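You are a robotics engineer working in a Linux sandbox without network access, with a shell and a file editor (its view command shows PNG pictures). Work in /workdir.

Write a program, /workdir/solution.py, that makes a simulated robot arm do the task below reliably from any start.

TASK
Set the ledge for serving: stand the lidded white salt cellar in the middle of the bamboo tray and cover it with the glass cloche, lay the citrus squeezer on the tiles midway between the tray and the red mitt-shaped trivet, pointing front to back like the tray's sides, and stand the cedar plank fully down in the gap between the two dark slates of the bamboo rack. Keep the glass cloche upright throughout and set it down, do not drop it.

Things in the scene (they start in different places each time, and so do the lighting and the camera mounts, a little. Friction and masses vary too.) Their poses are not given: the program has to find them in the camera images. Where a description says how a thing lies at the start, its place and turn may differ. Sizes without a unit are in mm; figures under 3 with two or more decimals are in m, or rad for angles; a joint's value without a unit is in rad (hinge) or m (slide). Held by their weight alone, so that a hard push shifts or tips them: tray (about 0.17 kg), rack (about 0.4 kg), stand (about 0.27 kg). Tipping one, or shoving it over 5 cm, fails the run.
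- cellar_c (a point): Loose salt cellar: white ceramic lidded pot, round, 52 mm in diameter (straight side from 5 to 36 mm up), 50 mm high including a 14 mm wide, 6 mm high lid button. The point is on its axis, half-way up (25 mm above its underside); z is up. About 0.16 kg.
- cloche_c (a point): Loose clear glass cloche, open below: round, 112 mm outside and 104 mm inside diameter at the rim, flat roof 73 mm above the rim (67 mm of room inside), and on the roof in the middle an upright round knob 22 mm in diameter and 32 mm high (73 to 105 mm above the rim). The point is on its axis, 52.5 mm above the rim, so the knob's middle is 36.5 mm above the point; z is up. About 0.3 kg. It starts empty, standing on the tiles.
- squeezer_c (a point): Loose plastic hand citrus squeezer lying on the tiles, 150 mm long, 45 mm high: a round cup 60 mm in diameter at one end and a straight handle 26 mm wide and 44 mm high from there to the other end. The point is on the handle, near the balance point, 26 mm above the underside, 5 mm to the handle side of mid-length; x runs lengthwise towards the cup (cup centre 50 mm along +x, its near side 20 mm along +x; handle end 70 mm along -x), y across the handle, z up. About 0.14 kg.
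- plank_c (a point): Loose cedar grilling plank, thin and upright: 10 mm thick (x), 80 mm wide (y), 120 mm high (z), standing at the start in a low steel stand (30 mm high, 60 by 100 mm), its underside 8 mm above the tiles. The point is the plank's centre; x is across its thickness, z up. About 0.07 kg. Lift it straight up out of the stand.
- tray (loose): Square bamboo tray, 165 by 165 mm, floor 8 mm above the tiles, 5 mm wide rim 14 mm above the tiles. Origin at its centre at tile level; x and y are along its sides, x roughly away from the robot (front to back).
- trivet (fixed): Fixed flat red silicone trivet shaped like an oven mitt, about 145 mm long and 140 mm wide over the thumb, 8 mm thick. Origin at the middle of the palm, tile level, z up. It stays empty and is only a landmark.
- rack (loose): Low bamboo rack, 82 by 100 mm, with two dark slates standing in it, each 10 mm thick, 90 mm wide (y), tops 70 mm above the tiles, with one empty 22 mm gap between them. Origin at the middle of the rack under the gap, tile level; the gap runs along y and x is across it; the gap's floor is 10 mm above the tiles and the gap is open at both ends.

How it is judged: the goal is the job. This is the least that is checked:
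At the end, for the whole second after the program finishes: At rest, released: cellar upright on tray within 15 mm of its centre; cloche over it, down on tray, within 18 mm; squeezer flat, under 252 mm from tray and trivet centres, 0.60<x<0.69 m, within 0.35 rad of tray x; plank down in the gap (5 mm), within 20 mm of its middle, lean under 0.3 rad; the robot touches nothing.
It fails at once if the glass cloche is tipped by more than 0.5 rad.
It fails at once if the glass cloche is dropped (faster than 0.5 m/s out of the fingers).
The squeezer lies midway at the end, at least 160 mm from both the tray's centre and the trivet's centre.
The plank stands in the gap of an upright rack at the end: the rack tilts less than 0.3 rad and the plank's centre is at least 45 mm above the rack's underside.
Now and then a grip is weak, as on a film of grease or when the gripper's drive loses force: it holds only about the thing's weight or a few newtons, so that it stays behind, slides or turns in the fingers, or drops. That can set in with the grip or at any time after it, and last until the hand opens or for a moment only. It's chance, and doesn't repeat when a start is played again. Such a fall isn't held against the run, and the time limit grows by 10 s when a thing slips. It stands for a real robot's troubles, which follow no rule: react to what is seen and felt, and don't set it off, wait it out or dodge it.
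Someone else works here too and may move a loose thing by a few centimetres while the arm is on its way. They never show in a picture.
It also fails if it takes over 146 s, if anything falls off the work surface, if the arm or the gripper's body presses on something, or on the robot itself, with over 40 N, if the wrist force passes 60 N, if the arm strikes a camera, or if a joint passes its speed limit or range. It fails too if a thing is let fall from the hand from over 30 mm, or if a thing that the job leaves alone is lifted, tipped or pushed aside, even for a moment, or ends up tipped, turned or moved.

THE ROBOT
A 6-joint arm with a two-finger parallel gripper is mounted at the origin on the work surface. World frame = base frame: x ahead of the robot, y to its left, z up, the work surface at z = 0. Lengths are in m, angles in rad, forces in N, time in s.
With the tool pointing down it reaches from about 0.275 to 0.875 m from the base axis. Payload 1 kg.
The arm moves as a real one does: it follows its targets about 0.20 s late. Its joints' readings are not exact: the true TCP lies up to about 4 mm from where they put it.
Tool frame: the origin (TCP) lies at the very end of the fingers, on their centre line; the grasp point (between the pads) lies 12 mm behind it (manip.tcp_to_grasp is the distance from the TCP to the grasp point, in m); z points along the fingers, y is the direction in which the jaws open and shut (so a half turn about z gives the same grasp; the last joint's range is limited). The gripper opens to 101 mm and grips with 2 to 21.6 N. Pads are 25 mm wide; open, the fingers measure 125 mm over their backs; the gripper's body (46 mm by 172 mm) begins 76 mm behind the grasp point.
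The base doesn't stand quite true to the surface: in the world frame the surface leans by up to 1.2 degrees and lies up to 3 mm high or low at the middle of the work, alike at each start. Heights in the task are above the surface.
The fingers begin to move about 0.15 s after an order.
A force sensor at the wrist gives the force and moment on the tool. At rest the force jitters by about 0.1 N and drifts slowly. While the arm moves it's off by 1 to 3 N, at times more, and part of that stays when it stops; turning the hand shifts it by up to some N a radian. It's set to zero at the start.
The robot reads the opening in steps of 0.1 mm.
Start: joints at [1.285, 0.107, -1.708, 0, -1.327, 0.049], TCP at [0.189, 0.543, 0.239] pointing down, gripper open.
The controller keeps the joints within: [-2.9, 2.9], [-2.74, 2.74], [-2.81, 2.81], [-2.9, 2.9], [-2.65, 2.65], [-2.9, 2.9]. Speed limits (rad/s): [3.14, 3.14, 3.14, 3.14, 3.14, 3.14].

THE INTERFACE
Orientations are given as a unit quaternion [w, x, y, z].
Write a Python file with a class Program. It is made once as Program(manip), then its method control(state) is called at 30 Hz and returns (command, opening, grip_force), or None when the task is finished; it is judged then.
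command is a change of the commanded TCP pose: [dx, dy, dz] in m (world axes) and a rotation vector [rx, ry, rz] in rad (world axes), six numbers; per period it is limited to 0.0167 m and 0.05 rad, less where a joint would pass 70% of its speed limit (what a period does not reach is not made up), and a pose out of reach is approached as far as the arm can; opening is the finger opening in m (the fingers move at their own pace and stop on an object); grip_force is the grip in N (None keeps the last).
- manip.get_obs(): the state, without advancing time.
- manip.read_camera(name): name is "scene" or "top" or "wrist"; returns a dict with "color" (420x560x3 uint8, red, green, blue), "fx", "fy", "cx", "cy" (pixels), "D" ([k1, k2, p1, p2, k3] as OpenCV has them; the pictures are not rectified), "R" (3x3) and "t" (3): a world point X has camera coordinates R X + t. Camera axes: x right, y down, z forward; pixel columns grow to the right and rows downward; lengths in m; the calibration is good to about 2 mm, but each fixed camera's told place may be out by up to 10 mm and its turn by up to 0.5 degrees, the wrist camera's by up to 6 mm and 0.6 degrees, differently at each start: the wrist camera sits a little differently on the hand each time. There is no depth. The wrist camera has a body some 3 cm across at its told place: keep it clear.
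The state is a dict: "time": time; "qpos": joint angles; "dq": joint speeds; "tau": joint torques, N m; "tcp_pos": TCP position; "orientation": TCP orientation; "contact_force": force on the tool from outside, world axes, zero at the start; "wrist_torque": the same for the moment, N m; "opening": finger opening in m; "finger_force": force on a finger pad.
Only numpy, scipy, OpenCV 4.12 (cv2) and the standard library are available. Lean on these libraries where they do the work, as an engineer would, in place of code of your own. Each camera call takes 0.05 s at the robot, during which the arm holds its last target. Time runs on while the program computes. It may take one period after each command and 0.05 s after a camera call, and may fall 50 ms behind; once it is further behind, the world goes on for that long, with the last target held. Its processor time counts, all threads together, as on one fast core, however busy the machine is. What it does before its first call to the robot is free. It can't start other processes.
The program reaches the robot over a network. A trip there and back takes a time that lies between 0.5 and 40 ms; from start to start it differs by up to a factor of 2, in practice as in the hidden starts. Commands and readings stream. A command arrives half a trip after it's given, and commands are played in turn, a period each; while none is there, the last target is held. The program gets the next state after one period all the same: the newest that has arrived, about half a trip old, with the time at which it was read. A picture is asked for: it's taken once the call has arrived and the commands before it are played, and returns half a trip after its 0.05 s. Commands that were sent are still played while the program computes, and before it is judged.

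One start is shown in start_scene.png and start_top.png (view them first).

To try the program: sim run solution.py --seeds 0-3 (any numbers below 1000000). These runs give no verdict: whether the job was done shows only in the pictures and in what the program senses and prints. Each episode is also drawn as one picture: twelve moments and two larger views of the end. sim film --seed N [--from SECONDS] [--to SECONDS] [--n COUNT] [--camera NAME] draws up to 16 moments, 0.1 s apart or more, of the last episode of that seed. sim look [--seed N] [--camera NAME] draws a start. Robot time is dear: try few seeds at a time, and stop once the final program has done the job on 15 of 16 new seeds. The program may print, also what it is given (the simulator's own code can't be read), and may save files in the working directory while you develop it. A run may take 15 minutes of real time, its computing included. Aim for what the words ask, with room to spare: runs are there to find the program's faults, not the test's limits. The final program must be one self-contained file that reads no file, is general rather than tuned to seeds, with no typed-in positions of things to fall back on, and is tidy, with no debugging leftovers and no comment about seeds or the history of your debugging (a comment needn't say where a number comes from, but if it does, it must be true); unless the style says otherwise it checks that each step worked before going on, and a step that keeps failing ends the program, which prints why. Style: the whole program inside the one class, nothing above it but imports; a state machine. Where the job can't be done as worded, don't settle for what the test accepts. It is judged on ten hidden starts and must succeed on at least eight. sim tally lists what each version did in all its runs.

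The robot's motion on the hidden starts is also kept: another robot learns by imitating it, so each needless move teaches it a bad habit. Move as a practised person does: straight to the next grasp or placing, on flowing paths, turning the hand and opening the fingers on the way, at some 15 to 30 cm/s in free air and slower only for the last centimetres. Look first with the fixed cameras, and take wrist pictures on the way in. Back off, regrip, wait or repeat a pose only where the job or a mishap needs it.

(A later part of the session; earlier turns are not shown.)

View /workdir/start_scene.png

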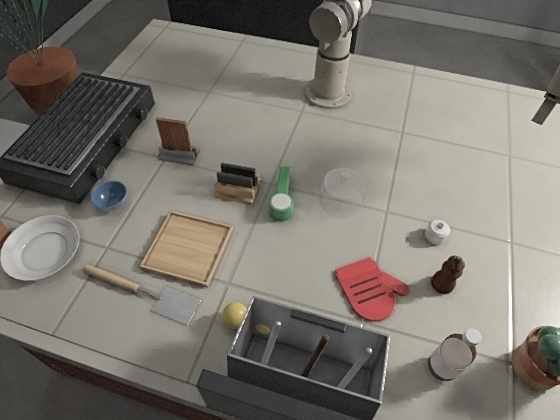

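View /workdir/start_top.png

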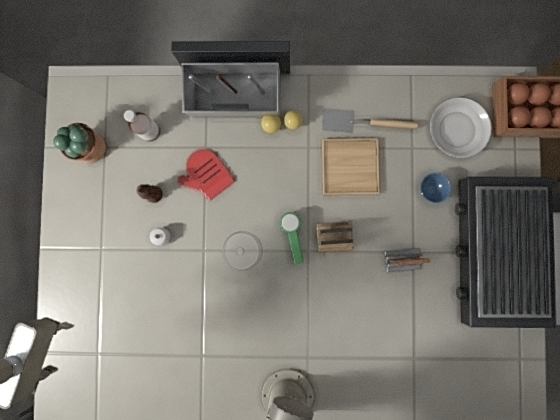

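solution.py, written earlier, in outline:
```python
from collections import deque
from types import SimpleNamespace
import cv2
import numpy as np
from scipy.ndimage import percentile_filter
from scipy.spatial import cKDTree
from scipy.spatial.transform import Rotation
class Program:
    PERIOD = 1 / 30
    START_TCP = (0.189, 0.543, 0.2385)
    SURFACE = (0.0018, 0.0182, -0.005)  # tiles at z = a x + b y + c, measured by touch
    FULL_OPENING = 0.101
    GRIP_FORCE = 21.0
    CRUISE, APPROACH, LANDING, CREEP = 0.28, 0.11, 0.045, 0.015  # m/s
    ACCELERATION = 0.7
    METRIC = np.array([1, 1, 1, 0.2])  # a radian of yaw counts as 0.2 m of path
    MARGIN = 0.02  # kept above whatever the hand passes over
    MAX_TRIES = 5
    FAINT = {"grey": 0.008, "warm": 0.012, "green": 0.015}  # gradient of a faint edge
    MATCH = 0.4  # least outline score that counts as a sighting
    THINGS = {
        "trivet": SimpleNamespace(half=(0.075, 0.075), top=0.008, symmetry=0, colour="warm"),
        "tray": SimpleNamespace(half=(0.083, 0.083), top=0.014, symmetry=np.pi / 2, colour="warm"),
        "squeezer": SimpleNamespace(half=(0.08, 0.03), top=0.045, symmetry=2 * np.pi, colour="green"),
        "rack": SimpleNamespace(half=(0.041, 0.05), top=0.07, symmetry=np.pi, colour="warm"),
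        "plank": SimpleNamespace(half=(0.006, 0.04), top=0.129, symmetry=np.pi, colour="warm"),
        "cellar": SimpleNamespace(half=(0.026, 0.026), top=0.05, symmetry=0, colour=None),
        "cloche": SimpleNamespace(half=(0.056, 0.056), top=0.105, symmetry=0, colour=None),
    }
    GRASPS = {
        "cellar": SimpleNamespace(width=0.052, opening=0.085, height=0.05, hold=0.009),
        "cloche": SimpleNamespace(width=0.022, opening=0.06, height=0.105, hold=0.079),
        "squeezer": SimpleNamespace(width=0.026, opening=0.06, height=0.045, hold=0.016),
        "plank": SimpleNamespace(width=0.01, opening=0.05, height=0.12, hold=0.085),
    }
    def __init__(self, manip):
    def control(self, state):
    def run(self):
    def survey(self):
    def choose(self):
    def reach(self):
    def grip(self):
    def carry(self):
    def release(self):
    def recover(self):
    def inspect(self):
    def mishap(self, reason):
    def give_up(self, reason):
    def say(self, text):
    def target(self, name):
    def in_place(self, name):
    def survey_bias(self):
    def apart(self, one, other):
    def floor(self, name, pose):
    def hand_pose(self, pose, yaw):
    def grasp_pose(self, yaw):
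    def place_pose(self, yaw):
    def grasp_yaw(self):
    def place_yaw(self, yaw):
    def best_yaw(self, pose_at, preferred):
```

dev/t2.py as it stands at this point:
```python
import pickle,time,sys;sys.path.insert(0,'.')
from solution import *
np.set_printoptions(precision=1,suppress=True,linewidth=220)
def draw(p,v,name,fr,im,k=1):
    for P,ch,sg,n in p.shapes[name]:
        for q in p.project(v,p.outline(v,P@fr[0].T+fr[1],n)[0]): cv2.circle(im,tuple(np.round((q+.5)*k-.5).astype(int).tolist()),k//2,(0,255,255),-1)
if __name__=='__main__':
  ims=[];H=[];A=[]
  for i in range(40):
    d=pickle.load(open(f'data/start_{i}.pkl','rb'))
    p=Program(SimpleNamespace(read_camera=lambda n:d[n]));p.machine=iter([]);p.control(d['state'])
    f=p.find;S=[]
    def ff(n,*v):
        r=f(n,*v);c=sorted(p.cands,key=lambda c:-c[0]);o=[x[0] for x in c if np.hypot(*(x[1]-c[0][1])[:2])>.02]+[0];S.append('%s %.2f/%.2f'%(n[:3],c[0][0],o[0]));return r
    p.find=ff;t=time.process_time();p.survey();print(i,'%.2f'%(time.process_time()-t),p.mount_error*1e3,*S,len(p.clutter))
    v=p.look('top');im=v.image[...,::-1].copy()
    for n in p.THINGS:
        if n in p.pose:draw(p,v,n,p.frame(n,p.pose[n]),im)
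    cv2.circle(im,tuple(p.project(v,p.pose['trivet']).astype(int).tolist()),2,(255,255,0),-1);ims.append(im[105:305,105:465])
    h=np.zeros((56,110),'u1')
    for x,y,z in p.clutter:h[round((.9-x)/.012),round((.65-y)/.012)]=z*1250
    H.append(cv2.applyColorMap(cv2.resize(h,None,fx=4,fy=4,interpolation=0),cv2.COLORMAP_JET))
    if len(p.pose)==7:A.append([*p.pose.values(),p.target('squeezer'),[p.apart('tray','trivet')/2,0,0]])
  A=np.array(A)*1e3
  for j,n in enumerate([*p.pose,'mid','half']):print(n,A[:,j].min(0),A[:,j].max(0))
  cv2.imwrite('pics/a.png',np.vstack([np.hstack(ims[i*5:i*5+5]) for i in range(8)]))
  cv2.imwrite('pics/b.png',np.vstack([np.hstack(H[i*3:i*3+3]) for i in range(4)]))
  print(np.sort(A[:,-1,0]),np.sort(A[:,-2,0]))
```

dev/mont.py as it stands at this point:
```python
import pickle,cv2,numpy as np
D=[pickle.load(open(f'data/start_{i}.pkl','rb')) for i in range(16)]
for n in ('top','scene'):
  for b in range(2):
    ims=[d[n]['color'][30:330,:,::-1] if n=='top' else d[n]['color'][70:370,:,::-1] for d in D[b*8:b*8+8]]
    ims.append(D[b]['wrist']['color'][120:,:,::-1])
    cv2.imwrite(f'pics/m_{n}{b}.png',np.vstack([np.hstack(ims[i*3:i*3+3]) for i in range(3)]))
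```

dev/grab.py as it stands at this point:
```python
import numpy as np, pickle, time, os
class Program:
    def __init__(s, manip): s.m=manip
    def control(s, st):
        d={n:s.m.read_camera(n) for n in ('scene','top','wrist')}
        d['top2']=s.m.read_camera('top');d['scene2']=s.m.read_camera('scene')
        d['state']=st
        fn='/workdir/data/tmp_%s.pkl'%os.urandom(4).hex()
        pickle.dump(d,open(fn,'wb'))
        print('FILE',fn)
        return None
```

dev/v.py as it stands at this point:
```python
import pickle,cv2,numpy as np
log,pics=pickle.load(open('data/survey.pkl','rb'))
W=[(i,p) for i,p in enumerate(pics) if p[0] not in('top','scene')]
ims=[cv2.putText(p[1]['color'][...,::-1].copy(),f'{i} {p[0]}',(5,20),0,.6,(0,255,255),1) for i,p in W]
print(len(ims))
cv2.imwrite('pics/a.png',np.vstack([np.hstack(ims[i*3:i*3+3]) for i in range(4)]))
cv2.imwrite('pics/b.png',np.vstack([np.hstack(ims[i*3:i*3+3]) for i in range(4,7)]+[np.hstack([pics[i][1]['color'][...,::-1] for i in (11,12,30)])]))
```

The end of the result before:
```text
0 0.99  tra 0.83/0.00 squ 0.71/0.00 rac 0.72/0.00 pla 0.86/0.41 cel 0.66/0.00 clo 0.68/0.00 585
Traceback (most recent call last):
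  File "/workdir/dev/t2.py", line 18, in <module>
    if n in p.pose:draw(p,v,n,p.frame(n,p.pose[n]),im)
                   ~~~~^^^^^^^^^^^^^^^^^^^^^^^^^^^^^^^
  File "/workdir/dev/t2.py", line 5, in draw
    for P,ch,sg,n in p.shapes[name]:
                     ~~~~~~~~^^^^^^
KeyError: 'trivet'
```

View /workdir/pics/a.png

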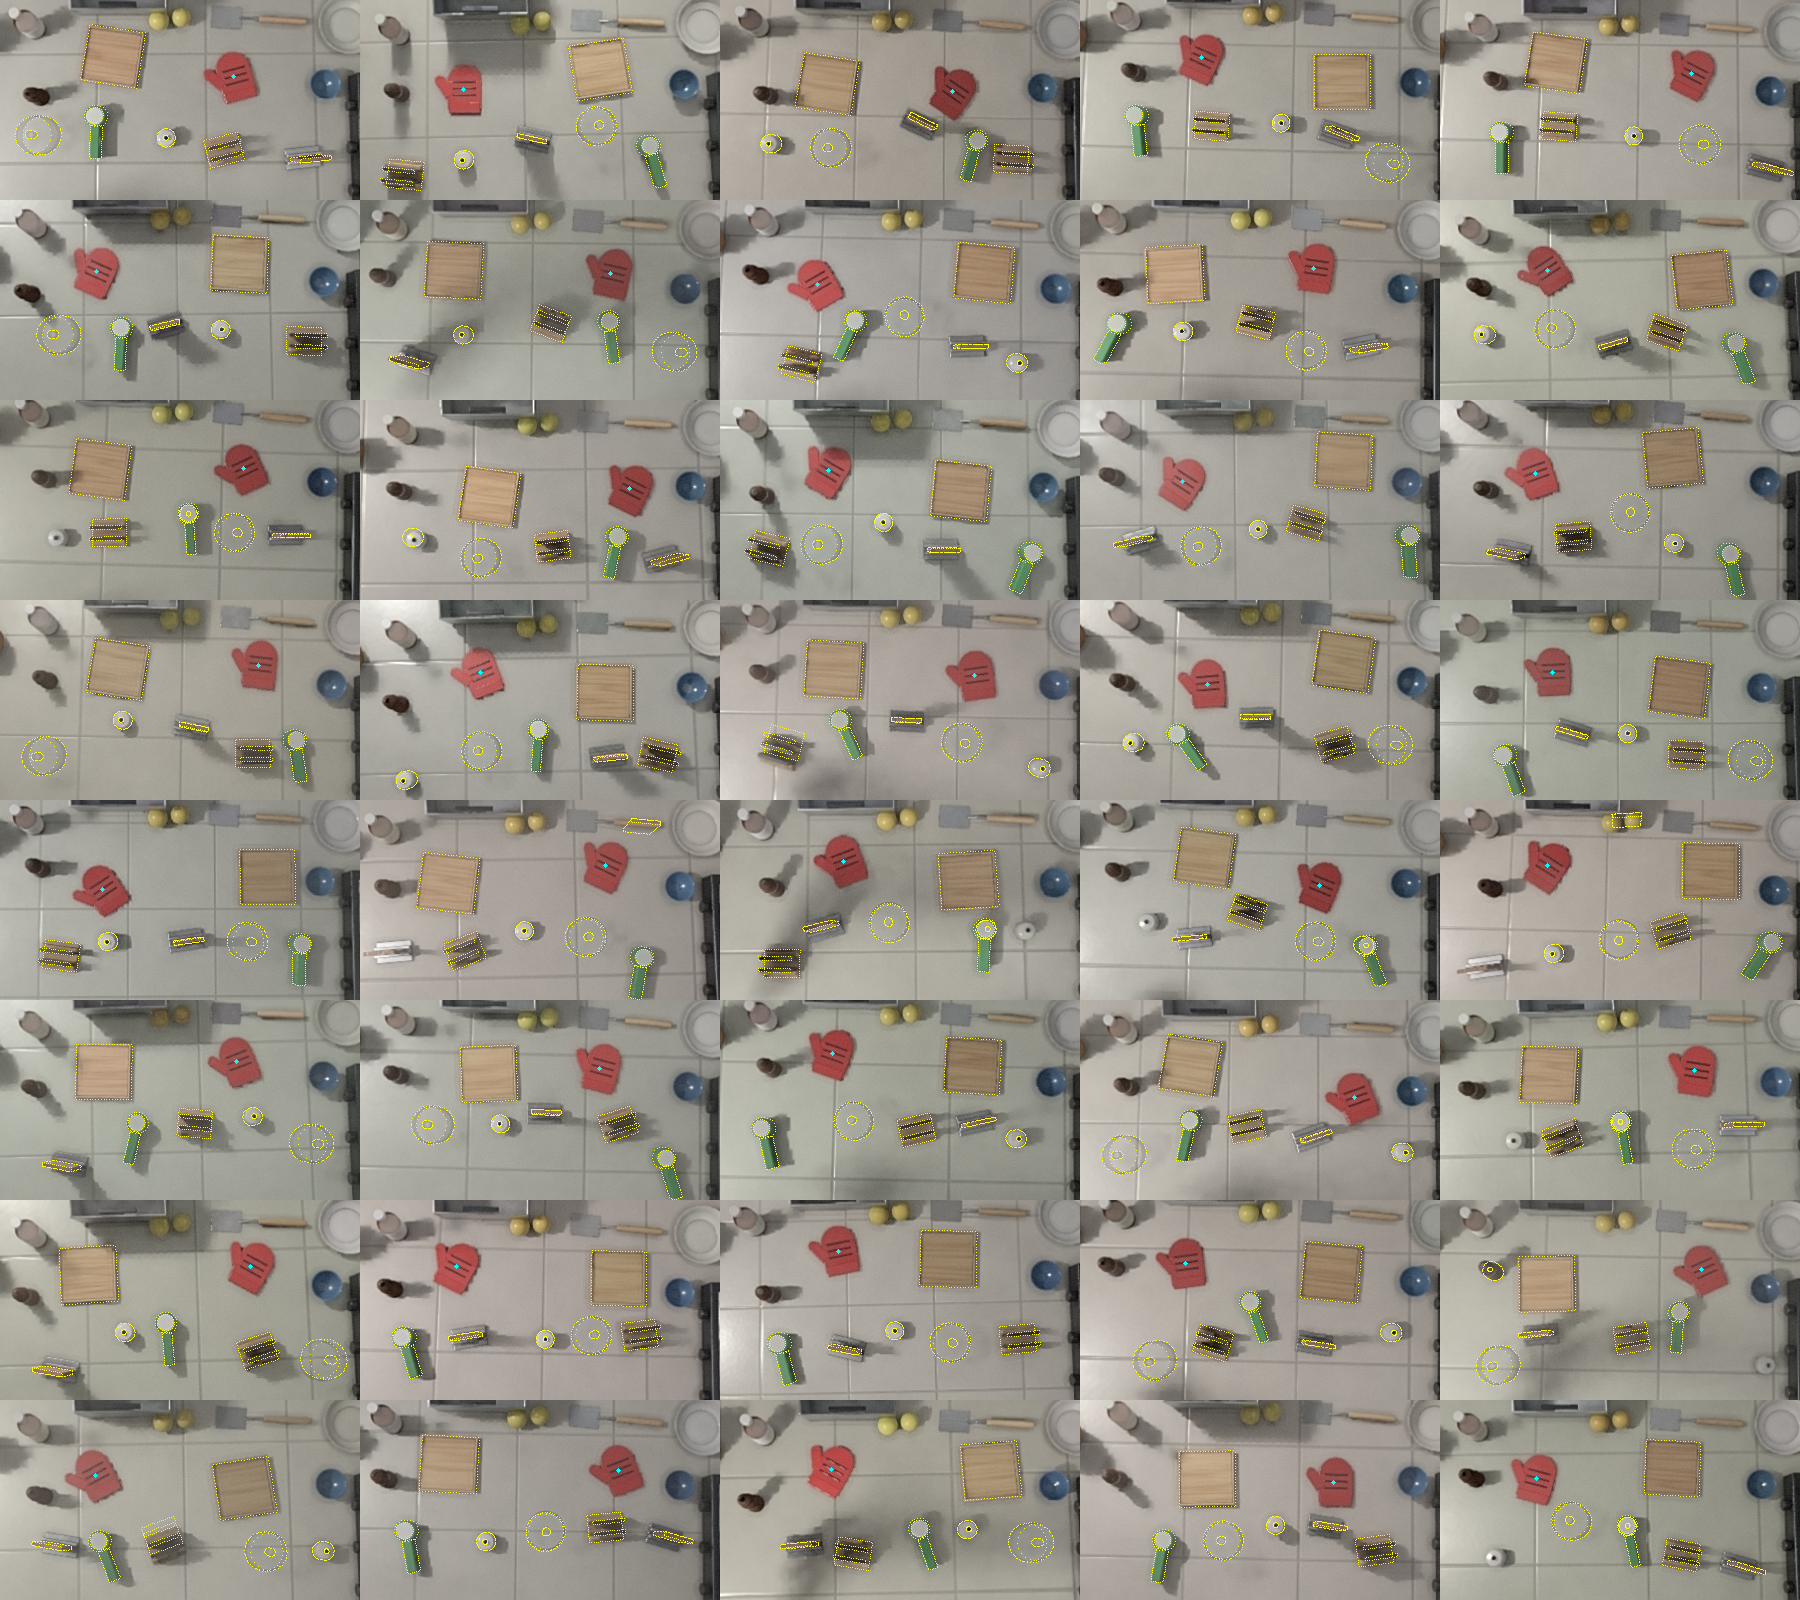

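```bash
cd /workdir; sed -i "s/if n in p.pose:draw/if n in p.pose and n!='trivet':draw/" dev/t2.py; OPENBLAS_NUM_THREADS=1 python3 dev/t2.py | sed 's/\[.*\] tra/ tra/'
```

```text
0 0.87  tra 0.83/0.00 squ 0.71/0.00 rac 0.72/0.00 pla 0.86/0.41 cel 0.66/0.00 clo 0.68/0.00 585
1 0.97  tra 0.95/0.00 squ 0.71/0.00 rac 0.66/0.53 pla 0.79/0.31 cel 0.67/0.22 clo 0.57/0.33 695
2 1.07  tra 0.96/0.00 squ 0.74/0.00 rac 0.75/0.00 pla 0.84/0.32 cel 0.57/0.33 clo 0.78/0.00 819
3 1.23  tra 0.95/0.00 squ 0.73/0.00 rac 0.78/0.00 pla 0.80/0.40 cel 0.58/0.34 clo 0.34/0.25 759
4 1.13  tra 0.81/0.00 squ 0.68/0.00 rac 0.74/0.00 pla 0.83/0.65 cel 0.58/0.32 clo 0.54/0.27 685
5 0.97  tra 0.95/0.00 squ 0.73/0.00 rac 0.68/0.59 pla 0.87/0.39 cel 0.84/0.00 clo 0.57/0.27 739
6 0.94  tra 0.96/0.00 squ 0.72/0.00 rac 0.73/0.47 pla 0.86/0.35 cel 0.58/0.33 clo 0.54/0.07 623
7 0.77  tra 0.96/0.00 squ 0.74/0.00 rac 0.66/0.00 pla 0.81/0.76 cel 0.65/0.00 clo 0.57/0.00 723
8 0.85  tra 0.95/0.00 squ 0.70/0.00 rac 0.75/0.00 pla 0.86/0.39 cel 0.60/0.31 clo 0.40/0.17 583
9 0.91  tra 0.96/0.00 squ 0.71/0.00 rac 0.85/0.00 pla 0.83/0.36 cel 0.57/0.33 clo 0.66/0.00 749
10 0.67  tra 0.96/0.00 squ 0.69/0.00 rac 0.76/0.00 pla 0.80/0.37 cel 0.55/0.34 clo 0.55/0.11 685
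11 0.74  tra 0.96/0.00 squ 0.75/0.00 rac 0.66/0.61 pla 0.82/0.30 cel 0.56/0.25 clo 0.57/0.21 668
12 1.03  tra 0.96/0.00 squ 0.74/0.00 rac 0.70/0.00 pla 0.78/0.34 cel 0.76/0.39 clo 0.61/0.30 676
13 0.52  tra 0.96/0.00 squ 0.71/0.00 rac 0.80/0.44 pla 0.85/0.78 cel 0.70/0.00 clo 0.71/0.00 589
14 0.58  tra 0.95/0.00 squ 0.72/0.00 rac 0.69/0.62 pla 0.88/0.00 cel 0.71/0.00 clo 0.63/0.15 733
15 0.61  tra 0.94/0.00 squ 0.72/0.00 rac 0.69/0.54 pla 0.84/0.34 cel 0.68/0.25 clo 0.65/0.16 601
16 0.73  tra 0.96/0.00 squ 0.72/0.00 rac 0.72/0.45 pla 0.86/0.43 cel 0.68/0.00 clo 0.56/0.33 653
17 0.93  tra 0.95/0.00 squ 0.74/0.00 rac 0.71/0.47 pla 0.87/0.33 cel 0.63/0.30 clo 0.66/0.00 712
18 0.92  tra 0.95/0.00 squ 0.75/0.00 rac 0.68/0.60 pla 0.82/0.44 cel 0.64/0.00 clo 0.31/0.26 725
19 0.55  tra 0.97/0.00 squ 0.68/0.00 rac 0.76/0.55 pla 0.86/0.32 cel 0.66/0.00 clo 0.66/0.00 728
20 0.87  tra 0.96/0.00 squ 0.70/0.00 rac 0.67/0.56 pla 0.80/0.43 cel 0.61/0.00 clo 0.50/0.21 519
21 0.91  tra 0.96/0.00 squ 0.73/0.00 rac 0.69/0.54 pla 0.90/0.42 cel 0.76/0.00 clo 0.54/0.15 684
22 0.96  tra 0.94/0.00 squ 0.75/0.00 rac 0.68/0.00 pla 0.85/0.38 cel 0.54/0.21 clo 0.65/0.00 615
23 0.96  tra 0.90/0.00 squ 0.69/0.00 rac 0.74/0.52 pla 0.87/0.39 cel 0.45/0.25 clo 0.67/0.00 701
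24 1.20  tra 0.95/0.00 squ 0.73/0.00 rac 0.73/0.58 pla 0.88/0.33 cel 0.55/0.27 clo 0.64/0.00 747
25 0.96  tra 0.95/0.00 squ 0.71/0.00 rac 0.71/0.58 pla 0.84/0.36 cel 0.66/0.32 clo 0.41/0.30 687
26 0.84  tra 0.95/0.00 squ 0.69/0.00 rac 0.63/0.58 pla 0.88/0.41 cel 0.70/0.00 clo 0.73/0.00 717
27 0.70  tra 0.96/0.00 squ 0.69/0.00 rac 0.77/0.00 pla 0.80/0.29 cel 0.61/0.23 clo 0.69/0.00 694
28 1.09  tra 0.81/0.00 squ 0.70/0.00 rac 0.79/0.48 pla 0.79/0.31 cel 0.63/0.31 clo 0.77/0.00 681
29 1.20  tra 0.96/0.00 squ 0.72/0.00 rac 0.69/0.59 pla 0.86/0.35 cel 0.59/0.36 clo 0.45/0.23 638
30 1.16  tra 0.95/0.00 squ 0.71/0.00 rac 0.70/0.62 pla 0.86/0.51 cel 0.72/0.28 clo 0.33/0.27 613
31 0.66  tra 0.95/0.00 squ 0.70/0.44 rac 0.75/0.00 pla 0.80/0.45 cel 0.68/0.40 clo 0.55/0.10 646
32 0.84  tra 0.96/0.00 squ 0.72/0.00 rac 0.75/0.00 pla 0.85/0.25 cel 0.62/0.29 clo 0.66/0.00 795
33 0.80  tra 0.96/0.00 squ 0.74/0.00 rac 0.66/0.50 pla 0.80/0.34 cel 0.57/0.27 clo 0.68/0.00 729
34 1.01  tra 0.95/0.00 squ 0.71/0.00 rac 0.72/0.56 pla 0.79/0.73 cel 0.55/0.27 clo 0.73/0.00 649
35 1.28  tra 0.94/0.00 squ 0.69/0.00 rac 0.60/0.45 pla 0.87/0.38 cel 0.67/0.00 clo 0.59/0.16 685
36 1.18  tra 0.95/0.00 squ 0.71/0.00 rac 0.66/0.56 pla 0.81/0.74 cel 0.65/0.00 clo 0.57/0.32 681
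37 0.97  tra 0.94/0.00 squ 0.71/0.00 rac 0.70/0.57 pla 0.79/0.54 cel 0.67/0.00 clo 0.42/0.25 673
38 0.68  tra 0.95/0.00 squ 0.70/0.00 rac 0.69/0.54 pla 0.86/0.44 cel 0.65/0.00 clo 0.56/0.22 707
39 0.71  tra 0.95/0.00 squ 0.70/0.00 rac 0.74/0.54 pla 0.84/0.78 cel 0.52/0.34 clo 0.73/0.00 619
trivet [ 576.4 -255.6    0. ] [690.1 267.5   0. ]
tray [ 566.3 -283.7 -157.5] [698.6 264.4 136.8]
squeezer [ 328.2 -421.  -574.1] [484.2 414.2 663.4]
rack [ 346.1 -365.3 -347.3] [507.4 416.5 348.7]
plank [ 350.6 -402.6 -439.1] [503.2 422.  337.8]
cellar [ 341.6 -432.    -0. ] [494.9 406.8   0. ]
cloche [ 359.  -407.8   -0. ] [502.5 423.8   0. ]
mid [ 577.5  -41.8 -157.5] [674.6  53.7 136.8]
half [163.2   0.    0. ] [252.6   0.    0. ]
[163.2 167.5 178.8 180.6 185.5 189.  189.2 189.8 190.2 198.6 200.9 205.4 205.5 206.2 206.2 206.3 207.4 208.6 211.9 211.9 212.4 212.4 213.5 214.3 214.5 215.4 220.6 233.6 234.3 235.8 236.  236.1 240.  242.3 244.7 245.9
 247.3 248.4 252.5 252.6] [577.5 596.8 602.8 606.8 619.2 619.9 620.4 621.6 622.7 623.6 623.7 627.3 629.4 629.5 629.8 630.5 633.5 634.8 635.1 636.  638.  640.4 643.  643.6 643.9 648.1 648.3 648.5 650.3 650.5 650.8 651.3 652.8 656.7 661.  665.7
 666.  668.6 669.7 674.6]
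```

```bash
cd /workdir; cat > dev/t3.py <<'E'
import pickle,time,sys;sys.path.insert(0,'.')
from solution import *
for i in (3,8,18,25,29,30,37,1,12,16,36,4,5):
    d=pickle.load(open(f'data/start_{i}.pkl','rb'))
    p=Program(SimpleNamespace(read_camera=lambda n:d[n]));p.machine=iter([]);p.control(d['state']);p.survey()
    true=p.pose.pop('cloche');base=p.shapes['cloche'];o=base[0][0];out=[]
    V=[p.look('top'),p.look('scene')];V[1].eye+=(p.pose['tray']-p.search(V[1],'tray',p.pose['tray'],.04)[0])*[1,1,0]
    out.append('%.2f %.2f |'%tuple(p.search(v,'cloche',true,.02)[1] for v in V))
    for sh in (base,base+[(o,'warm',-1,48)],base+[(o,'green',1,48)],base+[(o,'warm',0,48)],[(o,'grey',-1,48)]+base[1:],[base[0],base[3]],[(o,'grey',0,96)]+base[1:]):
        p.shapes['cloche']=sh;p.find('cloche',V,p.away_from(p.pose,p.reachable,.02))
        out.append('%.2f/%.2f'%tuple(max([s for s,q in p.cands if (np.hypot(*(q-true)[:2])<.03)==k]+[0]) for k in (1,0)))
    print(i,*out)
E
OPENBLAS_NUM_THREADS=1 python3 dev/t3.py
cat > dev/tail.py <<'E'

import pickle as _pk, os as _os, time as _t
np.set_printoptions(precision=1,suppress=True,linewidth=200)
_Base=Program
class Program(_Base):
    def __init__(s,m):
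        s.L=[];s.V=[];s.cur='';s.shots=[]
        def rc(n):
            c=m.read_camera(n);s.shots.append((n,c,s.state));return c
        super().__init__(SimpleNamespace(read_camera=rc,get_obs=m.get_obs))
        for n in ('survey','choose','reach','grip','carry','release','recover','inspect'):
            def mk(n,f):
                def g():
                    s.cur=n
                    if n in('grip','release'):s.say(f'-> {n} {s.job} hand {s.hand*1e3} aim-hand {(s.aim-s.hand)*1e3} op {s.state["opening"]*1e3:.1f}')
                    return f()
                return g
            setattr(s,n,mk(n,getattr(s,n)))
    def search(s,v,name,guess,span,*a,**k):
        r=super().search(v,name,guess,span,*a,**k)
        if s.job and span>0.013:
            s.V.append((s.state['time'],name,s.frame(name,r[0]),r[1],dict(image=v.image,eye=v.eye,matrix=v.matrix,focal=v.focal,free=v.free>0),r[0],guess))
            s.say(f'   see {name} {r[0]*1e3} d {(r[0]-guess)*1e3} sc {r[1]:.2f} z {s.hand[2]*1e3:.0f}')
        return r
    def control(s,st):
        try: r=super().control(st)
        except Exception:
            import traceback;print(traceback.format_exc());r=None
        s.L.append((st,s.hand,s.aim,s.opening,s.cur,s.job))
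        if r is None or len(s.L)%300==0:
            if not hasattr(s,'fn'): s.fn='/workdir/data/tmp_%s.pkl'%_os.urandom(4).hex();print('FILE',s.fn)
            _pk.dump((s.L,s.V,s.shots if r is None else []),open(s.fn,'wb'))
        return r
E
cat > dev/go.sh <<'E'
cd /workdir; cat solution.py dev/tail.py $2 > dev/dbg.py; sim run dev/dbg.py --seeds $1 > data/out.txt; cat data/out.txt >> data/all.txt
awk '/^seed/{s=$2; sub(":","",s)} /FILE/{system("mv "$2" data/run_"s".pkl")}' data/out.txt
E
sh dev/go.sh 0-1; cat data/out.txt
```

```text
3 0.41 0.26 | 0.34/0.25 0.37/0.25 0.34/0.26 0.30/0.23 0.29/0.29 0.36/0.22 0.35/0.26
8 0.58 0.23 | 0.40/0.17 0.39/0.23 0.35/0.24 0.33/0.17 0.26/0.29 0.40/0.22 0.42/0.26
18 0.38 0.26 | 0.31/0.26 0.31/0.22 0.29/0.21 0.26/0.20 0.00/0.25 0.32/0.25 0.32/0.27
25 0.54 0.28 | 0.41/0.30 0.36/0.26 0.33/0.25 0.32/0.26 0.44/0.32 0.44/0.31 0.44/0.33
29 0.55 0.35 | 0.45/0.23 0.37/0.25 0.34/0.23 0.33/0.22 0.50/0.26 0.45/0.26 0.47/0.24
30 0.32 0.33 | 0.33/0.27 0.31/0.25 0.24/0.23 0.26/0.22 0.00/0.31 0.36/0.19 0.36/0.29
37 0.45 0.38 | 0.42/0.25 0.43/0.19 0.38/0.21 0.37/0.19 0.30/0.29 0.41/0.26 0.45/0.29
1 0.71 0.42 | 0.57/0.33 0.48/0.24 0.47/0.25 0.43/0.26 0.56/0.35 0.52/0.24 0.60/0.33
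12 0.82 0.38 | 0.61/0.30 0.54/0.21 0.49/0.23 0.48/0.20 0.61/0.29 0.61/0.19 0.63/0.29
16 0.73 0.38 | 0.56/0.33 0.50/0.13 0.47/0.24 0.44/0.23 0.58/0.38 0.51/0.32 0.57/0.38
36 0.55 0.54 | 0.57/0.32 0.49/0.15 0.46/0.25 0.44/0.27 0.61/0.22 0.55/0.29 0.60/0.33
4 0.66 0.40 | 0.54/0.27 0.50/0.27 0.47/0.26 0.44/0.25 0.59/0.10 0.54/0.23 0.56/0.31
5 0.74 0.39 | 0.57/0.27 0.45/0.20 0.43/0.20 0.42/0.21 0.54/0.28 0.60/0.27 0.58/0.32
seed 0: ran (31.48 s, 0.25 s of it while the program computed)
  peaks (forces smoothed over 0.04 s; joint_speed as a share of its limit): {'wrist_N': 7.58, 'joint_speed': 0.41}
  printed:
      2.6 s:    see cellar [447.4  35.9   0. ] d [-8.2 -1.2  0. ] sc 0.72 z 144
      2.9 s:    see cellar [446.7  32.5   0. ] d [-0.7 -3.4  0. ] sc 0.77 z 127
      3.1 s:    see cellar [446.9  32.6   0. ] d [0.2 0.  0. ] sc 0.80 z 102
      3.9 s: -> grip cellar hand [446.6  32.7  19.9 618.4] aim-hand [  0.3  -0.1 -10.9  -0.8] op 85.0
      5.8 s:    see tray [ 691.2  190.9 -148.2] d [-7.4 -1.   9.3] sc 0.66 z 111
      6.1 s:    see tray [ 687.2  192.8 -155.7] d [-4.   1.9 -7.5] sc 0.93 z 109
      6.4 s:    see tray [ 687.3  192.8 -152.7] d [ 0.1 -0.   2.9] sc 0.96 z 90
      7.6 s: -> release cellar hand [688.3 193.2  17.7 310. ] aim-hand [-1.1 -0.4  0.  -1.2] op 51.1
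      7.9 s:    see cellar [ 692.4  192.9 -152.7] d [ 4.1 -0.3  0. ] sc 0.49 z 17
      9.3 s:    see cloche [456.5 396.8   0. ] d [-10.9  -4.6   0. ] sc 0.80 z 157
      9.6 s:    see cloche [456.6 396.5   0. ] d [ 0.1 -0.3  0. ] sc 0.79 z 169
      9.9 s:    see cloche [456.7 396.1   0. ] d [ 0.1 -0.4  0. ] sc 0.77 z 156
     10.5 s: -> grip cloche hand [456.7 395.9  90.4 154.5] aim-hand [  0.    0.2 -11.4  -0.1] op 60.0
    FILE /workdir/data/tmp_434afc88.pkl
     12.9 s:    see tray [ 687.4  193.4 -149.8] d [0.1 0.6 2.9] sc 0.94 z 261
     13.1 s:    see tray [ 687.8  193.7 -153.8] d [ 0.4  0.3 -4. ] sc 0.93 z 240
     13.4 s:    see tray [ 687.8  193.4 -153.6] d [-0.1 -0.3  0.2] sc 0.92 z 199
     14.9 s: -> release cloche hand [691.9 193.8  87.8  78.4] aim-hand [-1.5 -0.3  0.1 -1.2] op 21.5
     15.2 s:    see cloche [ 691.7  194.3 -153.1] d [0.3 0.3 0. ] sc 0.64 z 88
     16.2 s:    see squeezer [459.5 235.3  -7.8] d [-11.   -3.2   3.1] sc 0.72 z 138
     16.5 s:    see squeezer [459.7 234.7  -3.3] d [ 0.2 -0.6  4.4] sc 0.78 z 124
     16.8 s:    see squeezer [459.6 234.2  -1.4] d [-0.1 -0.5  1.9] sc 0.80 z 99
     17.4 s: -> grip squeezer hand [459.7 234.3  27.1  -1.5] aim-hand [ -0.1  -0.1 -11.1   0. ] op 60.0
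     21.2 s: -> release squeezer hand [ 655.8   12.9   16.7 -152.6] aim-hand [-1.  -0.  -0.  -0.9] op 25.9
     21.4 s:    see squeezer [ 655.5   12.1 -138. ] d [-0.4 -0.7 15.6] sc 0.76 z 15
     23.8 s:    see plank [ 387.9 -356.6   91.9] d [-6.4 -0.6 -7.6] sc 0.97 z 188
     24.1 s:    see plank [ 388.  -358.7   93. ] d [ 0.  -2.2  1.1] sc 0.93 z 196
     24.4 s:    see plank [ 388.  -358.3   90.8] d [-0.   0.4 -2.3] sc 0.91 z 184
     25.1 s: -> grip plank hand [ 387.8 -358.   105.9 1662.8] aim-hand [  0.1  -0.3 -11.9  -1.2] op 50.0
     26.8 s:    see rack [ 409.2 -132.5  245.4] d [-9.4 -2.9  7.4] sc 0.91 z 222
     27.1 s:    see rack [ 409.  -131.9  241.9] d [-0.2  0.6 -3.5] sc 0.90 z 236
     27.3 s:    see rack [ 409.4 -133.3  243.5] d [ 0.4 -1.4  1.6] sc 0.89 z 223
     28.9 s: -> release plank hand [ 411.  -133.6   96.4 1815.5] aim-hand [-1.6  0.4 -0.  -1.3] op 10.0
     29.2 s:    see plank [ 409.5 -117.4  205.5] d [ -0.2  15.6 -38. ] sc 0.52 z 95
     30.1 s: the ledge is set
seed 1: ran (34.57 s, 0.41 s of it while the program computed)
  peaks (forces smoothed over 0.04 s; joint_speed as a share of its limit): {'wrist_N': 6.43, 'joint_speed': 0.31}
  printed:
      2.0 s:    see cellar [391.  224.1   0. ] d [  4.4 -15.9   0. ] sc 0.79 z 152
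      2.4 s:    see cellar [391. 224.   0.] d [-0.  -0.1  0. ] sc 0.82 z 127
      2.6 s:    see cellar [390.9 224.    0. ] d [-0.  -0.1  0. ] sc 0.81 z 102
      3.4 s: -> grip cellar hand [390.6 224.   20.  618.5] aim-hand [  0.3  -0.1 -11.   -0.9] op 85.0
      6.5 s:    see tray [ 656.4 -181.6  132.3] d [  9.6 -16.1  -4.5] sc 0.94 z 179
      6.8 s:    see tray [ 656.5 -181.6  131.9] d [ 0.1  0.  -0.4] sc 0.96 z 134
      7.0 s:    see tray [ 656.5 -181.5  132.3] d [0.  0.1 0.4] sc 0.96 z 98
      8.3 s: -> release cellar hand [ 658.  -182.1   17.7  310.2] aim-hand [-1.5  0.6 -0.  -1.4] op 51.5
      8.6 s:    see cellar [ 657.8 -182.5  132.3] d [ 0.2 -0.5  0. ] sc 0.60 z 17
      9.5 s:    see cloche [ 479.5 -162.1    0. ] d [  3.  -15.4   0. ] sc 0.63 z 136
      9.9 s:    see cloche [ 479.9 -162.4    0. ] d [ 0.5 -0.3  0. ] sc 0.66 z 163
     10.1 s:    see cloche [ 479.9 -162.3    0. ] d [-0.1  0.1  0. ] sc 0.69 z 155
     10.7 s: -> grip cloche hand [ 479.7 -162.1   90.1  155. ] aim-hand [  0.2  -0.2 -11.1  -0.6] op 60.0
    FILE /workdir/data/tmp_8bbae5be.pkl
     12.2 s:    see tray [ 654.7 -182.   129.5] d [-1.8 -0.5 -2.9] sc 0.90 z 180
     12.5 s:    see tray [ 654.9 -182.   130.1] d [0.2 0.  0.7] sc 0.90 z 199
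     12.7 s:    see tray [ 656.4 -181.9  131.9] d [1.6 0.1 1.8] sc 0.94 z 192
     14.2 s: -> release cloche hand [ 658.6 -182.8   87.7   78.2] aim-hand [-1.5  0.4  0.1 -1. ] op 21.5
     14.5 s:    see cloche [ 658.5 -182.8  132.1] d [ 0.7 -0.4  0. ] sc 0.63 z 87
     15.9 s:    see squeezer [ 371.9 -324.   266.8] d [  3.9 -14.4  15.7] sc 0.65 z 135
     16.2 s:    see squeezer [ 371.9 -323.5  251.2] d [ -0.    0.5 -15.6] sc 0.85 z 123
     16.4 s:    see squeezer [ 372.  -323.7  258.1] d [ 0.2 -0.2  6.9] sc 0.84 z 99
     17.1 s: -> grip squeezer hand [ 372.  -323.4   27.5  258.4] aim-hand [  0.1  -0.3 -11.5  -0.4] op 60.0
     18.1 s: the squeezer slipped from the fingers
     19.1 s:    see squeezer [ 370.5 -321.8  252.8] d [-1.5  1.9 -5.3] sc 0.84 z 104
     19.1 s:    see squeezer [ 370.8 -322.5  268.9] d [ 0.3 -0.7 16.1] sc 0.85 z 104
     19.5 s:    see squeezer [ 370.8 -322.6  270.3] d [-0.  -0.1  1.4] sc 0.84 z 108
     19.7 s:    see squeezer [ 370.8 -322.6  270.5] d [0.  0.  0.1] sc 0.84 z 95
     20.4 s: -> grip squeezer hand [ 370.6 -322.4   28.9  271.1] aim-hand [  0.1  -0.1 -12.9  -0.7] op 60.0
     24.6 s: -> release squeezer hand [628.3  23.2  16.8 133.1] aim-hand [-1.1 -0.1  0.  -1.1] op 25.9
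     24.8 s:    see squeezer [628.6  22.3 152.8] d [ 0.5 -0.9 20.9] sc 0.78 z 15
     26.3 s:    see plank [ 449.1   24.  -308.1] d [  7.2 -14.5 -66.5] sc 0.80 z 170
     26.6 s:    see plank [ 448.2   25.3 -249.2] d [-1.   1.3 58.9] sc 0.89 z 189
     26.9 s:    see plank [ 448.1   25.5 -247.1] d [-0.   0.2  2.1] sc 0.90 z 177
     27.5 s: -> grip plank hand [ 448.    25.2  106.9 1322.2] aim-hand [  0.2   0.3 -12.9   1.3] op 50.0
     29.8 s:    see rack [ 353.5  400.  -117.9] d [  7.5 -16.4  -5.4] sc 0.71 z 232
     30.1 s:    see rack [ 353.1  400.2 -126.3] d [-0.4  0.1 -8.4] sc 0.81 z 238
     30.4 s:    see rack [ 353.1  400.1 -128.4] d [-0.  -0.  -2.1] sc 0.82 z 223
     32.0 s: -> release plank hand [ 354.2  401.3   96.7 1443.6] aim-hand [-1.1 -1.2  0.  -1.2] op 10.0
     32.3 s:    see plank [ 355.1  402.7 -124. ] d [2.  2.1 4.4] sc 0.50 z 95
     33.1 s: the ledge is set
seed 0 drawn, picture: /workdir/pics/film_45_0.png
seed 1 drawn, picture: /workdir/pics/film_45_1.png
2 run
```

View /workdir/pics/film_45_1.png

```bash
cd /workdir; cat > dev/lg.py <<'E'
import pickle,sys,numpy as np
np.set_printoptions(precision=1,suppress=True,linewidth=200)
L,V,_=pickle.load(open(f'data/run_{sys.argv[1]}.pkl','rb'))
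for st,h,a,op,cur,job in [l for l in L if float(sys.argv[2])<=l[0]['time']<=float(sys.argv[3])][::int(sys.argv[4]) if len(sys.argv)>4 else 1]:
    print('%.2f'%st['time'],cur,h[:3]*1e3,'%.1f'%(a[2]*1e3),st['contact_force'],(st['wrist_torque']*100).round(),'%.1f %.1f'%(st['opening']*1e3,st['finger_force']))
E
cat > dev/sv.py <<'E'
import sys;sys.path.insert(0,'dev')
from t2 import *
p=Program(None);ims=[]
for a in sys.argv[1:]:
  s,t0,t1=a.split(':');L,V,_=pickle.load(open(f'data/run_{s}.pkl','rb'))
  for t,n,fr,sc,v,*_ in V:
    if float(t0)<=t<=float(t1):
        v=SimpleNamespace(**v);im=v.image[...,::-1].copy();cv2.drawContours(im,cv2.findContours((~v.free).astype('u1'),0,1)[0],-1,(255,0,0));draw(p,v,n,fr,im)
        m=cv2.dilate((im==(0,255,255)).all(2).astype('u1'),np.ones((3,3)))>0;im[m]=(0,255,255)
        ims.append(cv2.resize(cv2.putText(im,f'{s} {t:.1f} {n} {sc:.2f}',(5,25),0,.9,(0,0,255),2),(400,300),interpolation=cv2.INTER_AREA))
ims+=[ims[0]*0]*(-len(ims)%4);cv2.imwrite('pics/a.png',np.vstack([np.hstack(ims[i:i+4]) for i in range(0,len(ims),4)]))
E
python3 dev/lg.py 1 17.2 18.3; python3 dev/lg.py 1 7.7 8.7 2; python3 dev/sv.py 0:6.3:8 0:13.3:15.3 0:21:22 0:24.3:30 1:12.1:12.3 1:30.3:31
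```

View /workdir/pics/a.png

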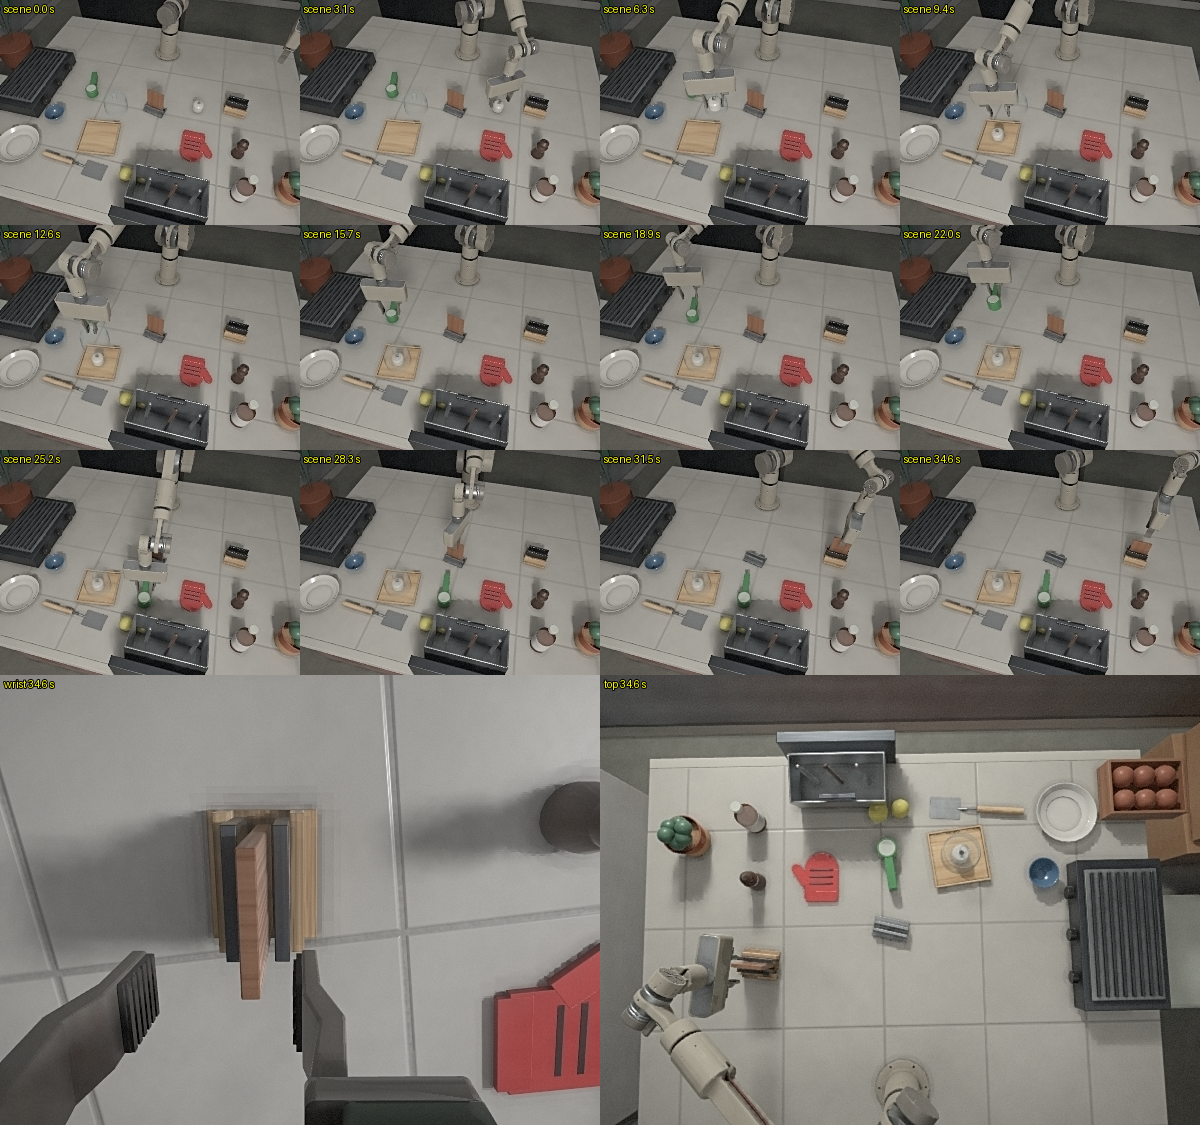

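```text
17.23 grip [ 371.6 -323.3   18.5] 16.0 [-4.7 -0.6 -1. ] [-2.  4. -1.] 59.9 0.0
17.26 grip [ 371.9 -323.5   18. ] 16.0 [-4.8 -1.1 -0.6] [-3.  3. -1.] 57.6 0.0
17.29 grip [ 372.1 -323.6   17.6] 16.0 [-4.4 -1.  -0.4] [-3.  3. -2.] 54.2 0.0
17.32 grip [ 372.3 -323.8   17.4] 16.0 [-4.7 -0.9 -0.5] [-3.  2. -2.] 50.0 0.0
17.36 grip [ 372.4 -323.9   17.3] 16.0 [-4.3 -1.  -0.2] [-3.  3. -1.] 45.6 0.0
17.39 grip [ 372.4 -323.9   17.1] 16.0 [-4.4 -1.1 -0.4] [-3.  2. -1.] 41.0 0.0
17.43 grip [ 372.4 -323.9   16.9] 16.0 [-4.6 -0.9 -0.5] [-3.  2. -1.] 36.3 0.0
17.46 grip [ 372.4 -323.9   16.8] 16.0 [-4.4 -0.9  0. ] [-2.  3. -1.] 31.6 0.0
17.49 grip [ 372.2 -323.7   16.7] 16.0 [-4.2 -0.3 -0.2] [ 4.  4. -3.] 26.9 0.0
17.52 grip [ 372.2 -323.8   16.7] 16.0 [-4. -1.  1.] [7. 6. 1.] 25.9 20.9
17.56 grip [ 372.2 -323.8   16.7] 16.0 [-4.7 -0.6  0.3] [6. 5. 1.] 25.9 20.9
17.59 carry [ 372.2 -323.8   16.7] 16.8 [-4.5 -0.5  0.7] [8. 7. 0.] 25.9 21.0
17.62 carry [ 372.3 -323.8   16.7] 18.3 [-4.9 -0.5  0.9] [ 7.  9. -0.] 25.9 21.0
17.66 carry [ 372.3 -323.8   16.7] 20.7 [-4.8 -0.6  0.8] [ 9.  8. -0.] 25.9 21.0
17.69 carry [ 372.3 -323.8   16.7] 23.8 [-4.5 -0.2  0.7] [ 8.  8. -2.] 25.9 15.7
17.73 carry [ 372.3 -323.8   16.6] 27.7 [-4.6 -0.4  0.6] [ 6.  6. -2.] 25.9 8.7
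17.76 carry [ 372.3 -323.8   16.7] 32.3 [-4.1 -0.8 -0.6] [-2. -1. -1.] 25.9 7.5
17.79 carry [ 371.9 -323.6   16.9] 37.8 [-3.8 -1.4 -1.6] [-9. -4. -1.] 25.9 7.2
17.82 carry [ 371.  -322.9   17.8] 44.0 [-4.3 -0.7 -1.6] [-3.  2. -1.] 25.9 7.2
17.86 carry [ 370.1 -322.4   19.4] 51.0 [-3.8 -0.5 -1.1] [-6.  3. -2.] 25.9 7.2
17.89 carry [ 369.9 -322.1   21.8] 58.8 [-4.1 -0.2 -1. ] [-6.  3. -1.] 25.9 7.2
17.93 carry [ 369.8 -322.    25. ] 67.3 [-4.2 -0.5 -1.6] [-7.  1. -2.] 25.9 7.2
17.96 carry [ 369.7 -322.    29.1] 76.7 [-4.4 -0.5 -2.1] [-7.  2. -1.] 25.9 7.2
17.99 carry [ 369.8 -322.    34.1] 86.0 [-4.5 -0.7 -1.6] [-3.  4. -1.] 25.9 7.2
18.02 carry [ 369.9 -322.    39.8] 95.3 [-4.3 -0.2 -1.7] [ 1.  4. -2.] 25.8 7.2
18.06 recover [ 370.2 -322.2   46.2] 95.3 [-3.9  0.3 -0.9] [-3.  4. -1.] 20.2 0.0
18.09 recover [ 370.5 -322.5   53.4] 95.3 [-3.3 -1.5 -0.7] [-2.  3. -2.] 10.9 0.0
18.12 recover [ 370.9 -322.9   61.2] 95.3 [-4.5 -0.7 -0.1] [-3.  5. -2.] 5.4 0.0
18.16 recover [ 371.6 -323.4   69.2] 95.3 [-4.8 -0.5  0.3] [-1.  6. -1.] 2.6 0.0
18.19 recover [ 372.7 -324.2   76.4] 95.3 [-3.7 -0.4  1.8] [-2.  3. -2.] 1.3 0.0
18.23 recover [ 373.9 -325.    82.4] 95.3 [-4.4 -1.   1.9] [-4.  0. -2.] 0.9 0.0
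18.26 recover [ 374.2 -325.3   86.7] 95.3 [-3.3 -0.8  1.5] [-6. -0. -1.] 3.1 0.0
18.29 recover [ 373.8 -325.    89.3] 95.3 [-4.2 -0.9  0.5] [-4.  2. -1.] 6.6 0.0
7.72 carry [ 656.7 -181.5   34.4] 22.8 [-4.1 -0.9 -1.7] [-3.  1. -1.] 51.5 21.0
7.78 carry [ 657.2 -181.6   31.6] 19.8 [-4.4 -1.5 -1.6] [-2.  1. -1.] 51.5 21.0
7.85 carry [ 657.  -181.7   28.3] 17.2 [-4.9 -0.4 -2.1] [-2.  1. -1.] 51.5 21.0
7.92 carry [ 656.7 -181.6   24.9] 16.5 [-4.9 -1.2 -1.8] [-2.  2. -1.] 51.5 21.0
7.98 carry [ 656.5 -181.6   21.8] 15.5 [-4.5 -1.  -1.8] [-3.  2. -2.] 51.5 21.0
8.05 carry [ 656.1 -181.6   19.2] 14.5 [-4.7 -0.3 -2.6] [-2.  3. -1.] 51.5 21.0
8.12 carry [ 656.1 -181.6   17.7] 13.5 [-4.7 -0.4  3.4] [ 8. -1. -2.] 51.5 21.0
8.18 carry [ 657.2 -181.9   17.7] 12.5 [-4.1 -0.8 -0.1] [ 2.  8. -1.] 51.5 21.0
8.25 carry [ 657.4 -182.    17.7] 14.9 [-5.2 -0.6  1.7] [11. 21. -0.] 51.5 21.0
8.32 release [ 658.  -182.1   17.7] 17.7 [-5.8 -0.7  3.4] [13. 28.  1.] 51.5 21.0
8.38 release [ 658.5 -182.3   17.7] 17.7 [-5.1 -0.6  3.7] [12. 22. -0.] 51.5 21.0
8.45 release [ 658.4 -182.3   17.7] 17.7 [-4.7 -0.7  2.8] [ 7. 17.  0.] 51.5 21.0
8.52 release [ 658.5 -182.3   17.4] 17.7 [-4.1 -1.1  0.4] [-4. -3. -1.] 53.8 0.0
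8.64 reach [ 655.  -181.3   15. ] 20.1 [-4.9 -0.7 -0.4] [-2.  6. -1.] 69.3 0.0
```

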